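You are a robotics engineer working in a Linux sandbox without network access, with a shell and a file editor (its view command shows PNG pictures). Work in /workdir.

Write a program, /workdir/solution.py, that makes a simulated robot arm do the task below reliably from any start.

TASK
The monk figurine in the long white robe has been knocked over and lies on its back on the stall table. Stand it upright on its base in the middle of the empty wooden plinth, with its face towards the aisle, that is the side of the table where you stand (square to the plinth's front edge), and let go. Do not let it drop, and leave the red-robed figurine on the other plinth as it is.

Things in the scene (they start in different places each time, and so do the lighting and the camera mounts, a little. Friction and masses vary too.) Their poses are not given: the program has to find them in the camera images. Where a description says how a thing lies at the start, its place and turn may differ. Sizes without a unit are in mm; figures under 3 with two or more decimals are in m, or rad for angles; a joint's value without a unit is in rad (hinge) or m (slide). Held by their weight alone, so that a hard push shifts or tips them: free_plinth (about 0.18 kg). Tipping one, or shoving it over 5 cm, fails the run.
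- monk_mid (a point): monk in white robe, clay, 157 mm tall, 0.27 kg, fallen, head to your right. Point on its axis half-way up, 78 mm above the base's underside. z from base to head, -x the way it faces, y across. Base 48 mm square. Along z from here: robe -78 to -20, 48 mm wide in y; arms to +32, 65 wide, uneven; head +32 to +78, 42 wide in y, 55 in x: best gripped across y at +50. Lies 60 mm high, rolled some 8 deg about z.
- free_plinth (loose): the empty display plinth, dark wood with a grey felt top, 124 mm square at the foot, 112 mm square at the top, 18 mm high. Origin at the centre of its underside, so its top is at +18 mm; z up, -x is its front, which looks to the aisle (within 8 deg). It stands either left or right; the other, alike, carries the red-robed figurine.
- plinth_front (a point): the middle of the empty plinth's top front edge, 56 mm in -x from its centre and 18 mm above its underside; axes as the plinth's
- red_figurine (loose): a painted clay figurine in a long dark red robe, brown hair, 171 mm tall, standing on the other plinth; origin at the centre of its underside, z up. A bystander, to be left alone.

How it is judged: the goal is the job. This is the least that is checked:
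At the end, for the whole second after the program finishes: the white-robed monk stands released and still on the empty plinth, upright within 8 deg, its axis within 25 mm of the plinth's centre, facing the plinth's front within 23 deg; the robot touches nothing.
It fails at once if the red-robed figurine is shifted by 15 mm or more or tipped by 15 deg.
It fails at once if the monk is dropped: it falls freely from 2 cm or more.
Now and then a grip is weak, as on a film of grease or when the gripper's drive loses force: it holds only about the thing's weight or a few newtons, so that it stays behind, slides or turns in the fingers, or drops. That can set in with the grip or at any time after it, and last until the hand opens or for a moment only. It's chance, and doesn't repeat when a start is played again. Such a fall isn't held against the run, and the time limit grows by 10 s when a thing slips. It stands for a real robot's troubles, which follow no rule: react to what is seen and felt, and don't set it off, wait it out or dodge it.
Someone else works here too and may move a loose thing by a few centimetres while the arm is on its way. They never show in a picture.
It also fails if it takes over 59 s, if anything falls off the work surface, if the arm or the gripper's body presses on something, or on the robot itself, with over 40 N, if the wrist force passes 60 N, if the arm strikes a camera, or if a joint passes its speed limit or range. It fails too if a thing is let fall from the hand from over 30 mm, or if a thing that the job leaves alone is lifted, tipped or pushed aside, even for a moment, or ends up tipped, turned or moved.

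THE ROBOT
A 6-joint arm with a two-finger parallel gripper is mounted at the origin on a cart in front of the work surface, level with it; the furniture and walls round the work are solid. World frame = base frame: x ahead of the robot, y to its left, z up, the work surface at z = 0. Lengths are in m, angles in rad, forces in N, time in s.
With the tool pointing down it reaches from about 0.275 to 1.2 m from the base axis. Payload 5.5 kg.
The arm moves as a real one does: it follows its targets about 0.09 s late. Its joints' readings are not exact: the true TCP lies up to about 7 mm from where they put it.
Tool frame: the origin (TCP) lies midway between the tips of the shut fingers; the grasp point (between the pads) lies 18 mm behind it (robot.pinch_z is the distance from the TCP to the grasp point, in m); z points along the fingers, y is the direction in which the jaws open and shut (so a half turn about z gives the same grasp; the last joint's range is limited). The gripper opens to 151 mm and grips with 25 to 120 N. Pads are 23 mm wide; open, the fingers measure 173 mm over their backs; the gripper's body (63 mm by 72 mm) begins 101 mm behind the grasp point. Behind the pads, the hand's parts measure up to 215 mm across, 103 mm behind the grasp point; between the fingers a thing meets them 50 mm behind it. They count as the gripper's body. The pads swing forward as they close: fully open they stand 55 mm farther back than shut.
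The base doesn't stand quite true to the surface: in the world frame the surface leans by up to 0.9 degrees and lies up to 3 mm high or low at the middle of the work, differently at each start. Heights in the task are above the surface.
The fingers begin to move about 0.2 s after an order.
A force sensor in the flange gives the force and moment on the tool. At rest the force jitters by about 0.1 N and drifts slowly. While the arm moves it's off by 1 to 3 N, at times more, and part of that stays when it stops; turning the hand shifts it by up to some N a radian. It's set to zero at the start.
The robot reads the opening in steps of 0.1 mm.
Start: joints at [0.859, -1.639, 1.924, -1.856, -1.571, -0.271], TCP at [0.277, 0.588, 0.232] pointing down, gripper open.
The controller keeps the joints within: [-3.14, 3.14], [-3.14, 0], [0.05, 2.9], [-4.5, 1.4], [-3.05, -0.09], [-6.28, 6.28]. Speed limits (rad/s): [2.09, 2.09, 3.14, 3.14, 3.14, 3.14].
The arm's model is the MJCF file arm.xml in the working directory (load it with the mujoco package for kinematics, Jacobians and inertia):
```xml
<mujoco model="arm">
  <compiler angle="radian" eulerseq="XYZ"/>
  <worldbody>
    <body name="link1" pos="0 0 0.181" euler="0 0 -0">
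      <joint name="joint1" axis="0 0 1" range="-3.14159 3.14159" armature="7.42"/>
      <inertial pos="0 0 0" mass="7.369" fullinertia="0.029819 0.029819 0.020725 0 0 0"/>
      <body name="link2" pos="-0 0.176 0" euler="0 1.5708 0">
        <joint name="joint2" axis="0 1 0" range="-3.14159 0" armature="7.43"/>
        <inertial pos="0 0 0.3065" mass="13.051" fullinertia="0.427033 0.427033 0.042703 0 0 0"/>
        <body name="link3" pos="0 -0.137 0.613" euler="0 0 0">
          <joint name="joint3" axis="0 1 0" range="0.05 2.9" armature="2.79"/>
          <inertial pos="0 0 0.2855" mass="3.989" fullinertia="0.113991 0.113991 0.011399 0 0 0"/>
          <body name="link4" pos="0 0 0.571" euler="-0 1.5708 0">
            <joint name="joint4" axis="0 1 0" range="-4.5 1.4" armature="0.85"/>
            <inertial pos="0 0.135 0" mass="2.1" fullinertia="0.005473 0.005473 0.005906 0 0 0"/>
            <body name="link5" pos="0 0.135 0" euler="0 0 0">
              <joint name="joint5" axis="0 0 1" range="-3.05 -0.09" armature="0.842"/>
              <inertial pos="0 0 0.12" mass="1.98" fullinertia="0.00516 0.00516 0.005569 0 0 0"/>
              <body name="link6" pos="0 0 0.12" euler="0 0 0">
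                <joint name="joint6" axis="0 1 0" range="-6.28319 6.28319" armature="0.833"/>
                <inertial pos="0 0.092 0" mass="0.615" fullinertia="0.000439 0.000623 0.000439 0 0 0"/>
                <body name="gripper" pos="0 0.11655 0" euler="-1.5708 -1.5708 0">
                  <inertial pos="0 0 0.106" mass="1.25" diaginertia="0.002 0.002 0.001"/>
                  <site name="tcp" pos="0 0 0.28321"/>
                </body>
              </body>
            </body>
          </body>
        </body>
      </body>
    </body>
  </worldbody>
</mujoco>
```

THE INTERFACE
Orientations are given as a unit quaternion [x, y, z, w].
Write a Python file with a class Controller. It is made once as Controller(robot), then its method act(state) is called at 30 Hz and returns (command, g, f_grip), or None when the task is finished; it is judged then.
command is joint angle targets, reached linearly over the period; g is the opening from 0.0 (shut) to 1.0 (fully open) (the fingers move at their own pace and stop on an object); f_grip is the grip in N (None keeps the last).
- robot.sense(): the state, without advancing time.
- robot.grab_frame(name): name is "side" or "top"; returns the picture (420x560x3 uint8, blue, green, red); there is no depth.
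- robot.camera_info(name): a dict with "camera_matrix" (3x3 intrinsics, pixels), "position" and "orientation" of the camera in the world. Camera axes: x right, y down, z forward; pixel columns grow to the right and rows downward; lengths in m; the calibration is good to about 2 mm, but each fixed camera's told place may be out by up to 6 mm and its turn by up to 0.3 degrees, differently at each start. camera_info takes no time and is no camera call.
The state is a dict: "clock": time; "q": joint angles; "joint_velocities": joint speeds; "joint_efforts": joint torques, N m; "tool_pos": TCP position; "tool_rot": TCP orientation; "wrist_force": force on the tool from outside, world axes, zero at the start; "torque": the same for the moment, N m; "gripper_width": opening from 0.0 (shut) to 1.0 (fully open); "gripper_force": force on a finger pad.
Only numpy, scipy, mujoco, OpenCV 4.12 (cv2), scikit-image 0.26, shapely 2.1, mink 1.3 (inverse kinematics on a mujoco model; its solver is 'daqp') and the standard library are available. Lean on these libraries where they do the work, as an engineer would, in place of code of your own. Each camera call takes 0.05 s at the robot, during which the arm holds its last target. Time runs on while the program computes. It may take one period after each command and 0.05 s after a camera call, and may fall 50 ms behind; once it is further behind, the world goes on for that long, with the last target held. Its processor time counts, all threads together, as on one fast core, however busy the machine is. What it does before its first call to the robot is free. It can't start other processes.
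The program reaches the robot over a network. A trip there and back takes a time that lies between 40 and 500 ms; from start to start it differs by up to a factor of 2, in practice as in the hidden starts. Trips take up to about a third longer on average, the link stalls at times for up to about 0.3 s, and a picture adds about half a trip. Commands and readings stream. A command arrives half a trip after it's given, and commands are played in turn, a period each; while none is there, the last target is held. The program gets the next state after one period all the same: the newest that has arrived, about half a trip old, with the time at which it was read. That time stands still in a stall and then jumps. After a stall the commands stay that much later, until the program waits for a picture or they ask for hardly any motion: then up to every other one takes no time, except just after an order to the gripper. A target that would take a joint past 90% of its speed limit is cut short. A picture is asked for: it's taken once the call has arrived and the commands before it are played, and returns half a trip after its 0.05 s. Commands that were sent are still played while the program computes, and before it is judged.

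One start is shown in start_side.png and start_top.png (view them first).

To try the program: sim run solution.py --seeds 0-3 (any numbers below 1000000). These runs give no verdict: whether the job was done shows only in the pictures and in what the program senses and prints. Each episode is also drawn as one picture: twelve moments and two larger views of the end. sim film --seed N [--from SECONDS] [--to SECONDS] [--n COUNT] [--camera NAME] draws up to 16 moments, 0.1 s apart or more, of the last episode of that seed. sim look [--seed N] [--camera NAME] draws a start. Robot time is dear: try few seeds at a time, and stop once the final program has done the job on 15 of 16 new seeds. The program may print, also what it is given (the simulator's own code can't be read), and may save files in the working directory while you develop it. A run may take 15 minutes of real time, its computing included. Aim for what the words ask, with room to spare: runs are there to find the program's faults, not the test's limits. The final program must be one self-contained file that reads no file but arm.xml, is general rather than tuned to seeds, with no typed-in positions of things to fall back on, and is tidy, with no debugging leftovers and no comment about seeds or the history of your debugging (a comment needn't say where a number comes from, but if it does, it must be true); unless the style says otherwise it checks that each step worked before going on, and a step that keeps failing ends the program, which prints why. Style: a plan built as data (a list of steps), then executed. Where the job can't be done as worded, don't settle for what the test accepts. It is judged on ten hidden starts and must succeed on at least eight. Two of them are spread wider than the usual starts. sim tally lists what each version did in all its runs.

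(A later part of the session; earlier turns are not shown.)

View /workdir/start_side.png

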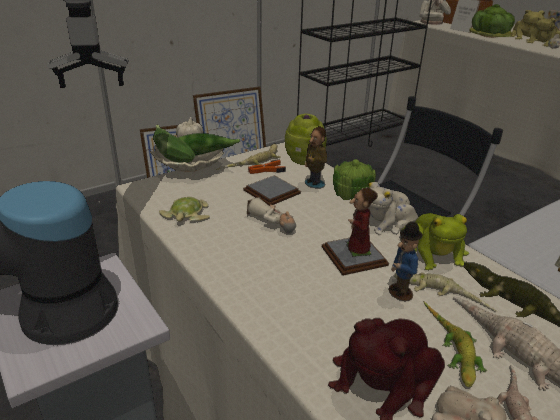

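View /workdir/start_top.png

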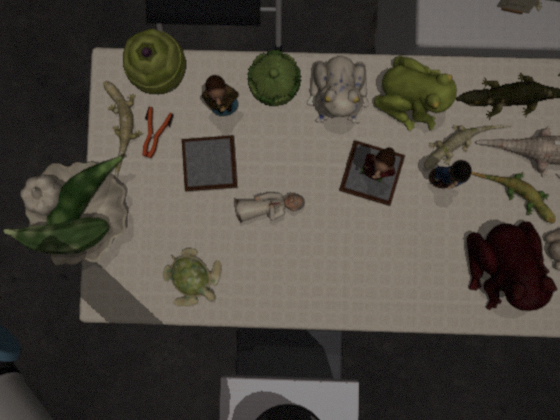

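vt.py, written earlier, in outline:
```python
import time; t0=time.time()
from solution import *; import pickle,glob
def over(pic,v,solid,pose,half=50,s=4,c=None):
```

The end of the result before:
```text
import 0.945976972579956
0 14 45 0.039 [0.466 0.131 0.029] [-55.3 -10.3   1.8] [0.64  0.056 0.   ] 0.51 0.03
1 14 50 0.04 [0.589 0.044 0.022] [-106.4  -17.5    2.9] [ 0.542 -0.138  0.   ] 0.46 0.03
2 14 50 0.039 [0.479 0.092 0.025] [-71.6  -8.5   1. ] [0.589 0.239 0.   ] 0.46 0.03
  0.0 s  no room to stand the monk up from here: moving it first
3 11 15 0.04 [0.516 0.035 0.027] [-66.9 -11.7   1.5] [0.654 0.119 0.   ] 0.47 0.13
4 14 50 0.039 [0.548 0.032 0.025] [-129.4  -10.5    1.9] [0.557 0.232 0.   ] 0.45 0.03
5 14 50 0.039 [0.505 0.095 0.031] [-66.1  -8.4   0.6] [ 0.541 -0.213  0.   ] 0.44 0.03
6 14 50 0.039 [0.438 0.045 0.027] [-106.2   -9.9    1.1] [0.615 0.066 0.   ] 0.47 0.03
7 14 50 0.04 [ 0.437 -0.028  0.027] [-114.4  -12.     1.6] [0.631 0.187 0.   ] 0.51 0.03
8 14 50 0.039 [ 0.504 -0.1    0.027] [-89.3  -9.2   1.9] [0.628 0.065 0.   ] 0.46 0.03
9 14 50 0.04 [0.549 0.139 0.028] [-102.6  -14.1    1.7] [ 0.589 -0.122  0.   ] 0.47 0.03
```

```bash
cd /workdir; mkdir -p logs; cat > devtail.py <<'E'


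import pickle as _p, os as _o
_Base=Controller
def _rp(P):
    R=P.R
    if R[2,2]>.7: a=[np.arctan2(R[1,0],R[0,0]),R[0,2],R[1,2]]; k='up'
    else: a=[np.arctan2(R[1,2],R[0,2]),np.arctan2(R[2,1],-R[2,0]),np.arcsin(R[2,2])]; k='ly'
    return f"{k}{np.round(P.p*1e3).astype(int)}{np.round(np.array(a)/DEG).astype(int)}"
def _wrap(name):
    f=globals()[name]
    def g(*a,**k):
        r=f(*a,**k); C=_C[0]
        if name=='fit_pads': C.notes.append(f"pads{np.round((r.pose.p-a[1].p)*1e3,1)}{r.score:.2f}")
        else: C.notes.append(f"{_rp(r.pose)} s={r.score/r.seen:.2f}/{r.seen:.2f}"); C.fits.append((len(C.pics)-1,tuple(r.pose),r.score,r.seen))
        return r
    globals()[name]=g
_C=[]
for _n in('fit_pads','find_monk','fit_held_monk'): _wrap(_n)
class _R:
    def __init__(s,r,c): s.r=r; s.c=c; s.pinch_z=r.pinch_z; s.sense=r.sense; s.camera_info=r.camera_info
    def grab_frame(s,n):
        im=s.r.grab_frame(n)
        if n=='top': s.c.pics.append({'tag':s.c.tag})
        s.c.pics[-1].update({n:im,n+'_info':s.r.camera_info(n),'st':s.r.sense(),'off':s.c.side_offset.copy(),'bias':s.c.arm.bias.copy()}); return im
class Controller(_Base):
    def __init__(s,r):
        s.pics=[];s.log=[];s.notes=[];s.fits=[];s.tag='';_C[:]=[s]; super().__init__(_R(r,s))
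        for n in {x.action for x in PICK+ERECT+TO_PLINTH+TO_TABLE+RECOVER}|{'survey'}: setattr(s,n,s.w(n,getattr(s,n)))
    def w(s,n,f):
        def g(*a):
            s.tag=n
            try: yield from f(*a)
            finally:
                if s.notes or n in('grip','lower'): s.say(f"[{n}] w={s.width*1e3:.1f} f={s.state['gripper_force']:.0f} "+' '.join(s.notes)+(f" lean={np.arcsin(-s.grasp.tool.R[2,2])/DEG:.0f}" if s.grasp else '')+(f" pl={np.round(s.planner.plinth.p[:2]*1e3)}" if s.planner else '')+(f" base={(s.tool@s.grasp.tool.inverse()).apply(MONK.points)[:,2].min()*1e3:.0f}" if n=='lower' else '')); s.notes=[]
        return g
    def act(s,st):
        s.log.append((s.tag,s.q.copy(),st)); r=super().act(st)
        if r is None or st['clock']>58 and not hasattr(s,'sv'):
            s.sv=1; k=len(_o.listdir('/workdir/logs')); print('log',k); _p.dump((s.log,s.pics,s.fits),open(f'/workdir/logs/{k}.pkl','wb'))
        return r
E
cat > dev.sh <<'E'
cat solution.py devtail.py $2 > dev.py; sim run dev.py --seeds $1
E
sh dev.sh 2-4
```

```text
seed 2: ran (23.15 s, 1.87 s of it while the program computed)
  peaks (forces smoothed over 0.04 s; joint_speed as a share of its limit): {'wrist_N': 13.96, 'joint_speed': 0.55}; upsets: ['white_monk was moved 19 mm at 2.8 s']
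  printed:
      0.5 s  [survey] w=151.0 f=0 ly[479  93  25][-72 -10   1] s=1.33/1.00 pl=[589. 239.]
      4.2 s  [aim] w=65.4 f=0 pads[ 2.3  2.5 -2. ]2.09 ly[495  83  25][-71  -6   1] s=1.31/0.85 lean=50 pl=[589. 239.]
      4.2 s  aim failed: the monk has moved by 20 mm
      6.8 s  [aim] w=64.9 f=0 pads[-0.7 -0.7  0. ]2.08 ly[496  82  26][-70  -8   0] s=1.34/0.92 lean=45 pl=[589. 239.]
      9.9 s  [grip] w=35.0 f=91  lean=45 pl=[589. 239.]
     11.5 s  [check_hold] w=34.8 f=92 pads[-0.1  0.2  1.2]1.88 ly[496  86  42][-69  -5   5] s=1.50/0.77 lean=50 pl=[589. 239.]
     14.0 s  [check_hold] w=34.8 f=92 pads[-1.   0.7 -0.5]1.72 up[490  91 117][-43   2  -3] s=1.48/0.68 lean=47 pl=[589. 239.]
     17.0 s  [align] w=34.8 f=92 pads[ 1.1 -0.2  2.6]1.94 up[588 235 112][-6  0  1] s=1.27/0.71 lean=46 pl=[589. 239.]
     19.2 s  [lower] w=34.8 f=94  lean=46 pl=[589. 239.] base=19
     21.6 s  the monk stands 2 mm from the middle, turned 5 deg, leaning 1 deg
     21.6 s  [check_result] w=71.1 f=0 pads[-1.8 -0.5 -3.1]2.05 lean=46 pl=[589. 239.]
    log 0
seed 3: ran (22.93 s, 1.88 s of it while the program computed)
  peaks (forces smoothed over 0.04 s; joint_speed as a share of its limit): {'wrist_N': 22.03, 'joint_speed': 0.54}; upsets: ['white_monk was moved 25 mm at 2.7 s']
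  printed:
      0.4 s  [survey] w=151.0 f=0 ly[573  27  28][-106   -9    2] s=1.42/1.00 pl=[ 603. -159.]
      4.3 s  [aim] w=65.3 f=0 pads[-4.1 -2.   4.2]1.51 ly[560  48  26][-106   -7    1] s=1.48/0.83 lean=50 pl=[ 603. -159.]
      4.3 s  aim failed: the monk has moved by 25 mm
      6.7 s  [aim] w=65.0 f=0 pads[ 0.3 -0.1 -1.5]1.50 ly[560  49  24][-105   -8    0] s=1.43/0.72 lean=50 pl=[ 602. -159.]
      9.7 s  [grip] w=34.8 f=91  lean=50 pl=[ 602. -159.]
     11.2 s  [check_hold] w=34.8 f=92 pads[-0.7 -0.4  3.1]1.45 ly[560  50  48][-106   -7    4] s=1.28/0.58 lean=54 pl=[ 602. -159.]
     13.6 s  [check_hold] w=34.8 f=92 pads[ 1.6 -0.1 -6.1]1.88 up[557  55 105][-57   2  -1] s=1.60/0.58 lean=52 pl=[ 603. -159.]
     16.8 s  [align] w=34.8 f=92 pads[-4.2 -0.   0.5]1.74 up[ 603 -153  113][-4  0  0] s=1.49/0.69 lean=52 pl=[ 603. -159.]
     19.2 s  [lower] w=34.8 f=94  lean=52 pl=[ 603. -159.] base=15
     21.4 s  the monk stands 6 mm from the middle, turned 2 deg, leaning 1 deg
     21.4 s  [check_result] w=71.2 f=0 pads[ 3.6  1.2 -1.4]2.22 lean=52 pl=[ 603. -160.]
    log 1
seed 4: ran (38.12 s, 4.63 s of it while the program computed)
  peaks (forces smoothed over 0.04 s; joint_speed as a share of its limit): {'wrist_N': 44.51, 'joint_speed': 0.54}
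  printed:
      0.6 s  [survey] w=151.0 f=0 ly[513  33  28][-64 -12   2] s=1.46/1.00 pl=[654. 119.]
      0.6 s  no room to stand the monk up from here: moving it first
      5.3 s  [aim] w=65.6 f=0 pads[-7.1  2.4 -4.5]1.18 ly[516  36  25][-66 -11   2] s=1.40/0.89 lean=15 pl=[653. 119.]
      8.4 s  [grip] w=35.2 f=91  lean=15 pl=[653. 119.]
     10.1 s  [check_hold] w=35.1 f=92 pads[-1.   0.7  1.7]1.29 ly[516  36  45][-65 -10   7] s=1.32/0.65 lean=20 pl=[654. 119.]
     13.4 s  [lower] w=35.1 f=97  lean=20 pl=[654. 119.] base=-2
     15.8 s  [locate] w=71.6 f=0 pads[ 0.9  1.9 -1.1]1.61 ly[515  47  27][-89 -12   1] s=1.46/1.00 up[623 146 113][-110    0    0] s=0.99/0.77 lean=20 pl=[654. 119.]
     15.8 s  reach failed: no clear path
     17.8 s  [locate] w=65.6 f=0 pads[-0.9 -0.8  0.6]1.52 ly[516  47  27][-91 -14   1] s=1.51/1.00 up[624 147 109][-110    0    0] s=1.04/0.76 lean=50 pl=[654. 119.]
     21.5 s  [aim] w=65.9 f=0 pads[-1.1 -0.8  0.2]1.90 ly[516  48  30][-91  -8   1] s=1.43/0.84 lean=50 pl=[654. 119.]
     24.7 s  [grip] w=34.5 f=92  lean=50 pl=[654. 119.]
     26.3 s  [check_hold] w=34.4 f=92 pads[ 0.1 -1.5  2.4]1.67 ly[516  49  50][-91 -10   5] s=1.41/0.72 lean=54 pl=[654. 119.]
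     28.8 s  [check_hold] w=34.4 f=93 pads[ 1.3  1.8 -0.7]1.64 up[513  53 114][-52   3  -2] s=1.81/0.68 lean=51 pl=[654. 119.]
     31.8 s  [align] w=34.4 f=93 pads[-3.1 -0.6  0.1]1.84 up[655 122 112][-3 -2 -2] s=1.58/0.69 lean=53 pl=[653. 119.]
     33.8 s  [lower] w=34.4 f=93  lean=53 pl=[653. 119.] base=18
     36.5 s  the monk stands 6 mm from the middle, turned 7 deg, leaning 1 deg
     36.5 s  [check_result] w=71.2 f=0 pads[ 2.9 -0.1 -2.9]1.99 lean=53 pl=[654. 119.]
    log 2
seed 2 drawn, picture: /workdir/pics/film_14_2.png
seed 3 drawn, picture: /workdir/pics/film_14_3.png
seed 4 drawn, picture: /workdir/pics/film_14_4.png
3 run
```

View /workdir/pics/film_14_4.png

```bash
cd /workdir; cat > lg.py <<'E'
from vt import *; import sys
A=Arm()
def trace(k,t0,t1,step=2):
    log,pics,fits=pickle.load(open(f'logs/{k}.pkl','rb'))
    for t,q,st in log[::step]:
        if t0<st['clock']<t1: print(t,round(st['clock'],2),(A.tool(q).p*1e3).round(1),(st['tool_pos']*1e3).round(1),st['wrist_force'].round(1),st['torque'].round(2),round(st['gripper_width']*151,1),round(st['gripper_force']))
def show(k,idx=None):
    log,pics,fits=pickle.load(open(f'logs/{k}.pkl','rb')); o=[]
    for i,p in enumerate(pics):
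        if idx and i not in idx or i==0: continue
        V=[View(p[n],p[n+'_info'],p['off']*(n=='side')) for n in('top','side')]
        F=[f for f in fits if f[0]==i]; T=A.tool(p['st']['q']).moved(pics[min(i+1,len(pics)-1)]['bias'])
        P=Pose(*max(F,key=lambda f:f[2])[1]) if F else T.moved(np.array([0,0,-1.]))
        r=[]
        for v,n in zip(V,('top','side')):
            c=v.project((P.p+T.p)/2 if F else T.p).astype(int); im=over(p[n],v,MONK,P,60,3,c)
            Q,ch,w=pads(p['st']['gripper_width']*.151).features(v,T,300)
            for u in (v.project(T.apply(Q[ch>=8]))-c+60.5)*3: cv2.circle(im,tuple(u.astype(int)),0,(0,0,255),-1)
            cv2.putText(im,f"{i} {p['tag']}",(5,15),0,.5,(255,255,0)); r.append(im)
        o.append(np.vstack(r))
    while len(o)%5: o.append(o[0]*0)
    cv2.imwrite('a.png',np.vstack([np.hstack(o[i:i+5]) for i in range(0,len(o),5)]))
if __name__=='__main__':
    if sys.argv[1]=='t': trace(*map(eval,sys.argv[2:]))
    else: show(*map(eval,sys.argv[2:]))
E
python lg.py t 2 7 9.2;python lg.py t 2 12 14.2; python lg.py t 1 8.5 10.4;  python lg.py s 2
```

View /workdir/a.png

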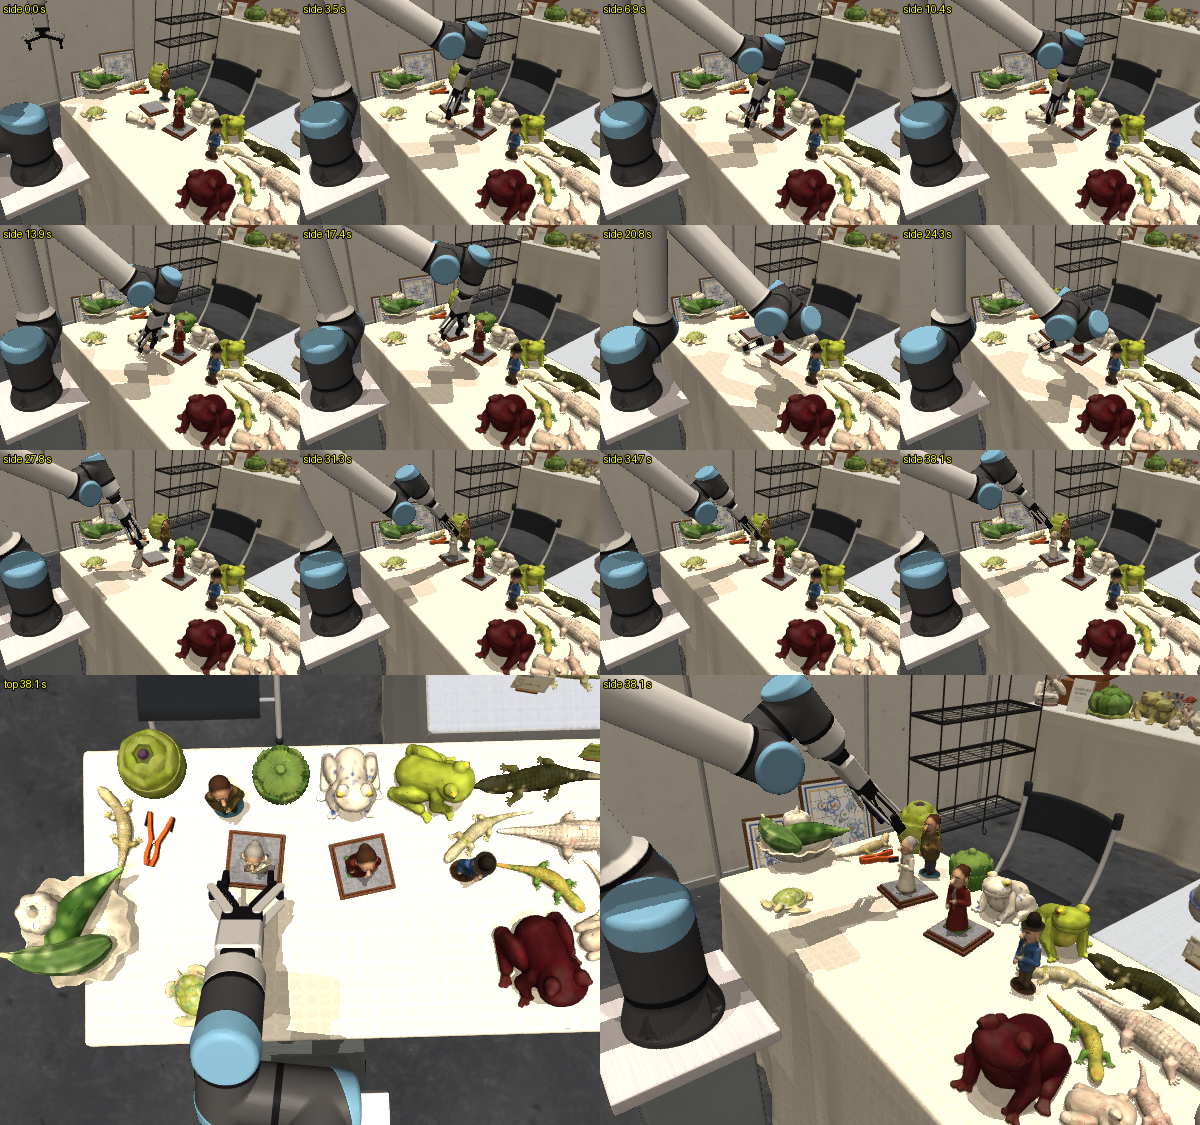

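```text
import 0.769411563873291
approach 7.03 [542.4 -13.4  17.3] [542.7 -14.1  20.4] [ 3.6 -2.4 -0.6] [-0.78 -0.43 -0.01] 65.6 0
approach 7.11 [542.3 -13.2  16.6] [542.6 -13.9  19.5] [ 3.5 -2.5 -0.8] [-0.78 -0.45  0.  ] 65.6 0
approach 7.17 [542.2 -13.1  15.8] [542.5 -13.7  18.8] [ 3.7 -2.5 -0.8] [-0.78 -0.45 -0.01] 65.6 0
approach 7.23 [542.1 -12.9  15.1] [542.4 -13.5  18. ] [ 3.9 -2.3 -0.8] [-0.78 -0.46 -0.01] 65.6 0
approach 7.3 [542.1 -12.7  14.3] [542.3 -13.4  17.3] [ 4.3 -2.4 -0.5] [-0.77 -0.44 -0.01] 65.6 0
approach 7.37 [542.  -12.6  13.6] [542.3 -13.2  16.6] [ 4.1 -2.2 -0.6] [-0.77 -0.45 -0.01] 65.6 0
approach 7.43 [542.  -12.5  13.3] [542.2 -13.1  15.9] [ 3.8 -2.1 -0.8] [-0.77 -0.45 -0.01] 65.6 0
approach 7.5 [542.  -12.5  13.3] [542.2 -12.9  15.1] [ 3.5 -2.3 -0.9] [-0.78 -0.45 -0.02] 65.6 0
approach 7.57 [542.  -12.5  13.3] [542.1 -12.7  14.3] [ 3.7 -2.2 -0.7] [-0.78 -0.45 -0.02] 65.6 0
approach 7.62 [542.  -12.5  13.3] [542.  -12.6  13.8] [ 3.7 -2.4 -0.9] [-0.78 -0.44 -0.01] 65.6 0
grip 7.68 [542.  -12.5  13.3] [541.9 -12.5  13.4] [ 3.8 -2.4 -1.4] [-0.78 -0.43 -0.02] 65.6 0
grip 7.77 [542.  -12.5  13.3] [541.9 -12.5  13.3] [ 3.6 -2.3 -0.9] [-0.77 -0.44 -0.01] 65.6 0
grip 7.81 [542.  -12.5  13.3] [542.  -12.5  13.2] [ 3.7 -2.3 -1.1] [-0.77 -0.44 -0.02] 65.6 0
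grip 7.9 [542.  -12.5  13.3] [542.  -12.5  13.3] [ 3.9 -2.1 -1.1] [-0.77 -0.43 -0.01] 65.6 0
grip 7.96 [542.  -12.5  13.3] [542.  -12.5  13.3] [ 3.5 -2.2 -1.1] [-0.77 -0.44 -0.01] 65.6 0
grip 8.03 [542.  -12.5  13.3] [542.  -12.5  13.3] [ 3.7 -2.1 -1.1] [-0.78 -0.45 -0.02] 65.0 0
grip 8.1 [542.  -12.5  13.3] [542.  -12.5  13.3] [ 3.7 -2.3 -1.2] [-0.78 -0.44 -0.01] 55.4 0
grip 8.16 [542.  -12.5  13.3] [542.  -12.5  13.2] [ 3.8 -2.1 -1.3] [-0.78 -0.45 -0.02] 46.0 0
grip 8.23 [542.  -12.5  13.3] [542.2 -12.7  13.5] [-1.9 -3.5 20.4] [0.44 2.74 0.5 ] 35.8 83
grip 8.29 [542.  -12.5  13.3] [542.6 -12.7  13.8] [ 2.7 -1.9  9.9] [0.18 0.34 0.11] 35.2 91
grip 8.37 [542.  -12.5  13.3] [542.6 -12.7  13.8] [ 3.1 -1.8  9.7] [0.18 0.3  0.12] 35.2 91
grip 8.43 [542.  -12.5  13.3] [542.6 -12.7  13.8] [ 2.7 -1.9  9.9] [0.17 0.3  0.11] 35.2 91
lift 8.49 [542.  -12.5  13.3] [542.6 -12.7  13.8] [ 2.9 -1.7 10.1] [0.16 0.31 0.12] 35.2 91
lift 8.57 [542.  -12.5  13.7] [542.6 -12.7  13.8] [ 3.  -1.8  9.7] [0.16 0.3  0.11] 35.2 91
lift 8.63 [542.  -12.5  14.9] [542.6 -12.7  13.8] [ 2.8 -1.9  9.8] [0.16 0.29 0.13] 35.2 91
lift 8.69 [542.  -12.5  17.2] [542.6 -12.7  13.8] [ 3.2 -1.8  9.6] [0.15 0.28 0.1 ] 35.2 91
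lift 8.77 [542.  -12.5  20.6] [542.6 -12.7  13.9] [ 3.6 -1.9  6.8] [-0.13 -0.16  0.04] 35.2 91
lift 8.83 [542.  -12.5  24.7] [542.4 -12.7  14.2] [ 4.5 -2.6 -0.3] [-0.86 -0.78 -0.08] 35.1 92
lift 8.88 [542.  -12.5  29. ] [542.1 -12.5  14.8] [ 4.  -2.  -2.9] [-0.92 -0.65 -0.08] 35.1 92
lift 8.97 [542.  -12.5  32.7] [541.8 -12.4  17.1] [ 4.4 -2.  -3.8] [-0.92 -0.58 -0.04] 35.1 92
lift 9.01 [542.  -12.5  35.6] [541.7 -12.4  19. ] [ 3.5 -2.3 -4.2] [-0.98 -0.58 -0.02] 35.1 92
lift 9.1 [542.  -12.5  37.3] [541.7 -12.4  24.2] [ 3.9 -2.3 -3.6] [-1.18 -0.62  0.  ] 35.1 92
lift 9.16 [542.  -12.5  38.1] [541.8 -12.5  27.9] [ 3.5 -2.2 -4. ] [-1.24 -0.65  0.  ] 35.1 92
import 0.7819597721099854
lower 12.03 [524.1  -0.9  24.7] [523.9  -0.8  26.5] [ 1.8 -1.9 -4.4] [-1.71 -0.24  0.  ] 35.1 92
lower 12.09 [524.1  -0.9  23.9] [523.9  -0.8  26.5] [ 1.8 -1.6 -3.8] [-1.68 -0.24  0.01] 35.1 92
lower 12.16 [524.1  -0.9  23.1] [524.   -0.8  26.1] [ 1.9 -1.6 -3.8] [-1.67 -0.26  0.01] 35.1 92
lower 12.22 [524.1  -0.9  22.3] [524.   -0.8  25.4] [ 1.6 -1.7 -4.4] [-1.69 -0.24 -0.  ] 35.1 92
lower 12.28 [524.1  -0.9  21.5] [524.   -0.8  24.7] [ 1.6 -1.7 -4.1] [-1.71 -0.24  0.  ] 35.1 92
lower 12.35 [524.1  -0.9  20.8] [523.9  -0.8  23.9] [ 1.9 -1.6 -3.8] [-1.7  -0.23  0.  ] 35.1 92
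lower 12.42 [524.1  -0.9  20. ] [523.9  -0.8  23.1] [ 1.4 -1.7 -4.1] [-1.69 -0.24  0.  ] 35.1 92
lower 12.48 [524.1  -0.9  19.2] [523.9  -0.8  22.3] [ 1.5 -1.5 -4.3] [-1.69 -0.24  0.  ] 35.1 92
lower 12.56 [524.1  -0.9  18.4] [523.9  -0.8  21.4] [ 1.5 -1.8 -4.3] [-1.7  -0.23  0.01] 35.1 92
lower 12.62 [524.1  -0.9  17.6] [524.   -0.8  20.8] [ 1.6 -1.5 -3.9] [-1.71 -0.23  0.01] 35.1 92
lower 12.68 [524.1  -0.9  17. ] [524.   -0.8  20. ] [ 2.  -1.8 -4.2] [-1.7  -0.24 -0.  ] 35.1 92
lower 12.76 [524.1  -0.9  16.2] [523.9  -0.8  19.1] [ 1.5 -1.6 -4. ] [-1.7  -0.24  0.01] 35.1 92
lower 12.83 [524.1  -0.9  15.4] [523.9  -0.8  18.2] [ 1.9 -2.  -4.3] [-1.71 -0.24  0.02] 35.1 92
lower 12.9 [524.1  -0.9  14.6] [523.9  -0.8  17.4] [ 1.6 -1.8 -4.1] [-1.71 -0.23  0.  ] 35.1 92
lower 12.94 [524.1  -0.9  13.8] [524.   -0.8  17. ] [ 1.2 -2.  -4.1] [-1.7  -0.24  0.01] 35.1 92
lower 13.01 [524.1  -0.9  13.1] [523.9  -0.8  16.2] [ 1.6 -1.8 -3.7] [-1.7  -0.23  0.01] 35.1 92
lower 13.09 [524.1  -0.9  12.5] [523.9  -0.8  15.2] [ 1.4 -1.8 -4. ] [-1.69 -0.23  0.01] 35.1 92
lower 13.15 [524.1  -0.9  11.7] [524.   -0.8  14.6] [-0.7 -1.9  5. ] [-0.62  0.81  0.29] 35.1 93
lower 13.22 [524.1  -0.9  14.4] [524.3  -0.9  14.2] [-4.2 -1.2 17.8] [1.15 2.47 0.71] 35.1 94
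lower 13.29 [524.1  -0.9  14.4] [524.7  -1.   13.9] [-7.4 -0.  31.9] [3.23 4.   1.09] 35.1 96
lower 13.36 [524.1  -0.9  14.4] [525.1  -1.1  13.6] [-10.5   0.5  44.3] [5.06 5.32 1.4 ] 35.1 97
release 13.43 [524.1  -0.9  14.4] [525.1  -1.1  14. ] [1.9 1.  7.4] [ 0.56 -0.06 -0.09] 35.1 93
release 13.49 [524.1  -0.9  14.4] [524.7  -1.1  14.6] [ 2.9 -1.3  1.1] [-0.95 -0.64 -0.16] 35.1 93
release 13.56 [524.1  -0.9  14.4] [524.6  -1.1  14.7] [ 3.1 -1.9  0.8] [-1.11 -0.69 -0.18] 35.1 93
release 13.62 [524.1  -0.9  14.4] [524.6  -1.1  14.7] [ 3.2 -1.9  1. ] [-1.13 -0.69 -0.17] 35.1 93
release 13.68 [524.1  -0.9  14.4] [524.6  -1.1  14.7] [ 3.  -1.9  1.1] [-1.13 -0.69 -0.18] 35.1 93
release 13.76 [524.1  -0.9  14.4] [524.5  -1.   14.7] [ 2.3 -2.6 -3.1] [-1.81 -0.41 -0.09] 35.8 75
release 13.82 [524.1  -0.9  14.4] [524.2  -0.9  14.4] [ 1.4 -1.7 -1.5] [-1.12 -0.15  0.01] 44.0 0
release 13.89 [524.1  -0.9  14.4] [524.1  -0.9  14.4] [ 1.9 -1.7 -0.9] [-1.12 -0.18  0.01] 56.1 0
release 13.96 [524.1  -0.9  14.4] [524.1  -0.8  14.4] [ 1.7 -1.6 -1.1] [-1.11 -0.19 -0.01] 66.8 0
retreat 14.03 [524.1  -0.9  14.4] [524.2  -0.9  14.4] [ 1.7 -1.8 -1.2] [-1.12 -0.19 -0.  ] 71.4 0
retreat 14.09 [524.2  -1.1  15. ] [524.1  -0.9  14.4] [ 1.9 -1.8 -1.2] [-1.14 -0.19 -0.  ] 71.6 0
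retreat 14.14 [524.3  -1.8  17.2] [524.2  -0.9  14.4] [ 1.8 -1.6 -1.1] [-1.12 -0.19  0.  ] 71.6 0
import 0.8072230815887451
approach 8.52 [551.7  10.1  12.4] [551.1   8.   14.2] [-0.3 -0.7  1.1] [-2.37  0.61 -0.03] 65.0 0
approach 8.58 [551.9  10.7  11.9] [551.3   8.6  13.7] [-0.4 -0.6  1. ] [-2.39  0.61 -0.03] 65.0 0
approach 8.66 [552.   11.3  11.3] [551.5   9.3  13.1] [-0.5 -0.4  1.1] [-2.37  0.61 -0.03] 65.0 0
approach 8.72 [552.2  11.9  10.8] [551.6   9.8  12.6] [-0.4 -0.5  1.1] [-2.37  0.62 -0.02] 65.0 0
approach 8.8 [552.2  12.1  10.6] [551.8  10.5  12. ] [-0.7 -0.4  1.2] [-2.37  0.6  -0.03] 65.0 0
approach 8.86 [552.2  12.1  10.6] [551.9  11.   11.6] [-0.4 -0.8  0.9] [-2.38  0.61 -0.03] 65.0 0
approach 8.93 [552.2  12.1  10.6] [552.1  11.6  11.1] [-0.5 -0.9  1.1] [-2.38  0.61 -0.02] 65.0 0
grip 8.99 [552.2  12.1  10.6] [552.2  12.   10.7] [-0.3 -0.3  1. ] [-2.37  0.62 -0.03] 65.0 0
grip 9.06 [552.2  12.1  10.6] [552.2  12.2  10.6] [-0.6 -0.6  1. ] [-2.38  0.62 -0.03] 65.0 0
grip 9.12 [552.2  12.1  10.6] [552.2  12.2  10.6] [-0.4 -0.7  1. ] [-2.37  0.6  -0.03] 65.0 0
grip 9.19 [552.2  12.1  10.6] [552.2  12.2  10.6] [-0.5 -0.8  1.1] [-2.38  0.61 -0.03] 65.0 0
grip 9.27 [552.2  12.1  10.6] [552.2  12.2  10.6] [-0.6 -0.6  1.1] [-2.37  0.61 -0.03] 65.0 0
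grip 9.33 [552.2  12.1  10.6] [552.3  12.1  10.6] [-0.4 -0.6  1.2] [-2.37  0.6  -0.02] 62.5 0
grip 9.4 [552.2  12.1  10.6] [552.3  12.1  10.6] [-0.5 -0.6  1.1] [-2.38  0.6  -0.03] 52.0 0
grip 9.46 [552.2  12.1  10.6] [552.3  12.1  10.6] [-0.6 -0.6  1.1] [-2.38  0.6  -0.03] 42.7 0
grip 9.53 [552.2  12.1  10.6] [552.5  12.1  10.8] [-0.9  0.9 10.9] [0.74 0.13 0.27] 35.1 92
grip 9.59 [552.2  12.1  10.6] [552.6  12.1  10.9] [-0.3  0.2  9.3] [ 0.11 -0.04 -0.03] 34.8 91
grip 9.66 [552.2  12.1  10.6] [552.6  12.1  10.9] [-0.   0.3  9.1] [ 0.09 -0.04 -0.03] 34.8 91
lift 9.73 [552.2  12.1  10.6] [552.6  12.1  10.9] [-0.1  0.3  9.1] [ 0.07 -0.04 -0.03] 34.8 91
lift 9.8 [552.3  12.1  10.8] [552.6  12.1  10.9] [-0.1  0.1  9. ] [ 0.08 -0.03 -0.03] 34.8 91
lift 9.85 [552.3  12.1  11.5] [552.6  12.1  10.9] [-0.1  0.4  9.1] [ 0.08 -0.03 -0.03] 34.8 91
lift 9.93 [552.3  12.1  13.2] [552.6  12.1  10.9] [-0.1  0.   8.7] [-0.05 -0.04 -0.08] 34.8 91
lift 9.99 [552.3  12.1  16.1] [552.6  12.1  11. ] [0.6 0.4 5.5] [-0.81 -0.02 -0.27] 34.8 92
lift 10.06 [552.3  12.1  19.9] [552.4  12.1  11.4] [-0.1 -0.3 -0.2] [-2.73  0.57 -0.2 ] 34.8 92
lift 10.13 [552.2  12.1  24.2] [552.2  12.2  12.8] [-0.6 -0.4 -1. ] [-2.96  0.69 -0.1 ] 34.8 92
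lift 10.19 [552.3  12.1  28.3] [552.1  12.2  14.8] [-0.3 -0.3 -1.8] [-3.09  0.76 -0.06] 34.8 92
lift 10.26 [552.3  12.1  31.6] [552.1  12.2  18.1] [-0.3 -1.2 -1.8] [-3.26  0.82 -0.06] 34.8 92
lift 10.33 [552.3  12.1  33.9] [552.1  12.2  22.7] [-0.6 -0.8 -2.4] [-3.48  0.89 -0.05] 34.8 92
lift 10.39 [552.3  12.1  35.1] [552.1  12.2  26.3] [-0.5 -0.1 -2.5] [-3.49  0.9  -0.04] 34.8 92
import 0.7934930324554443
```

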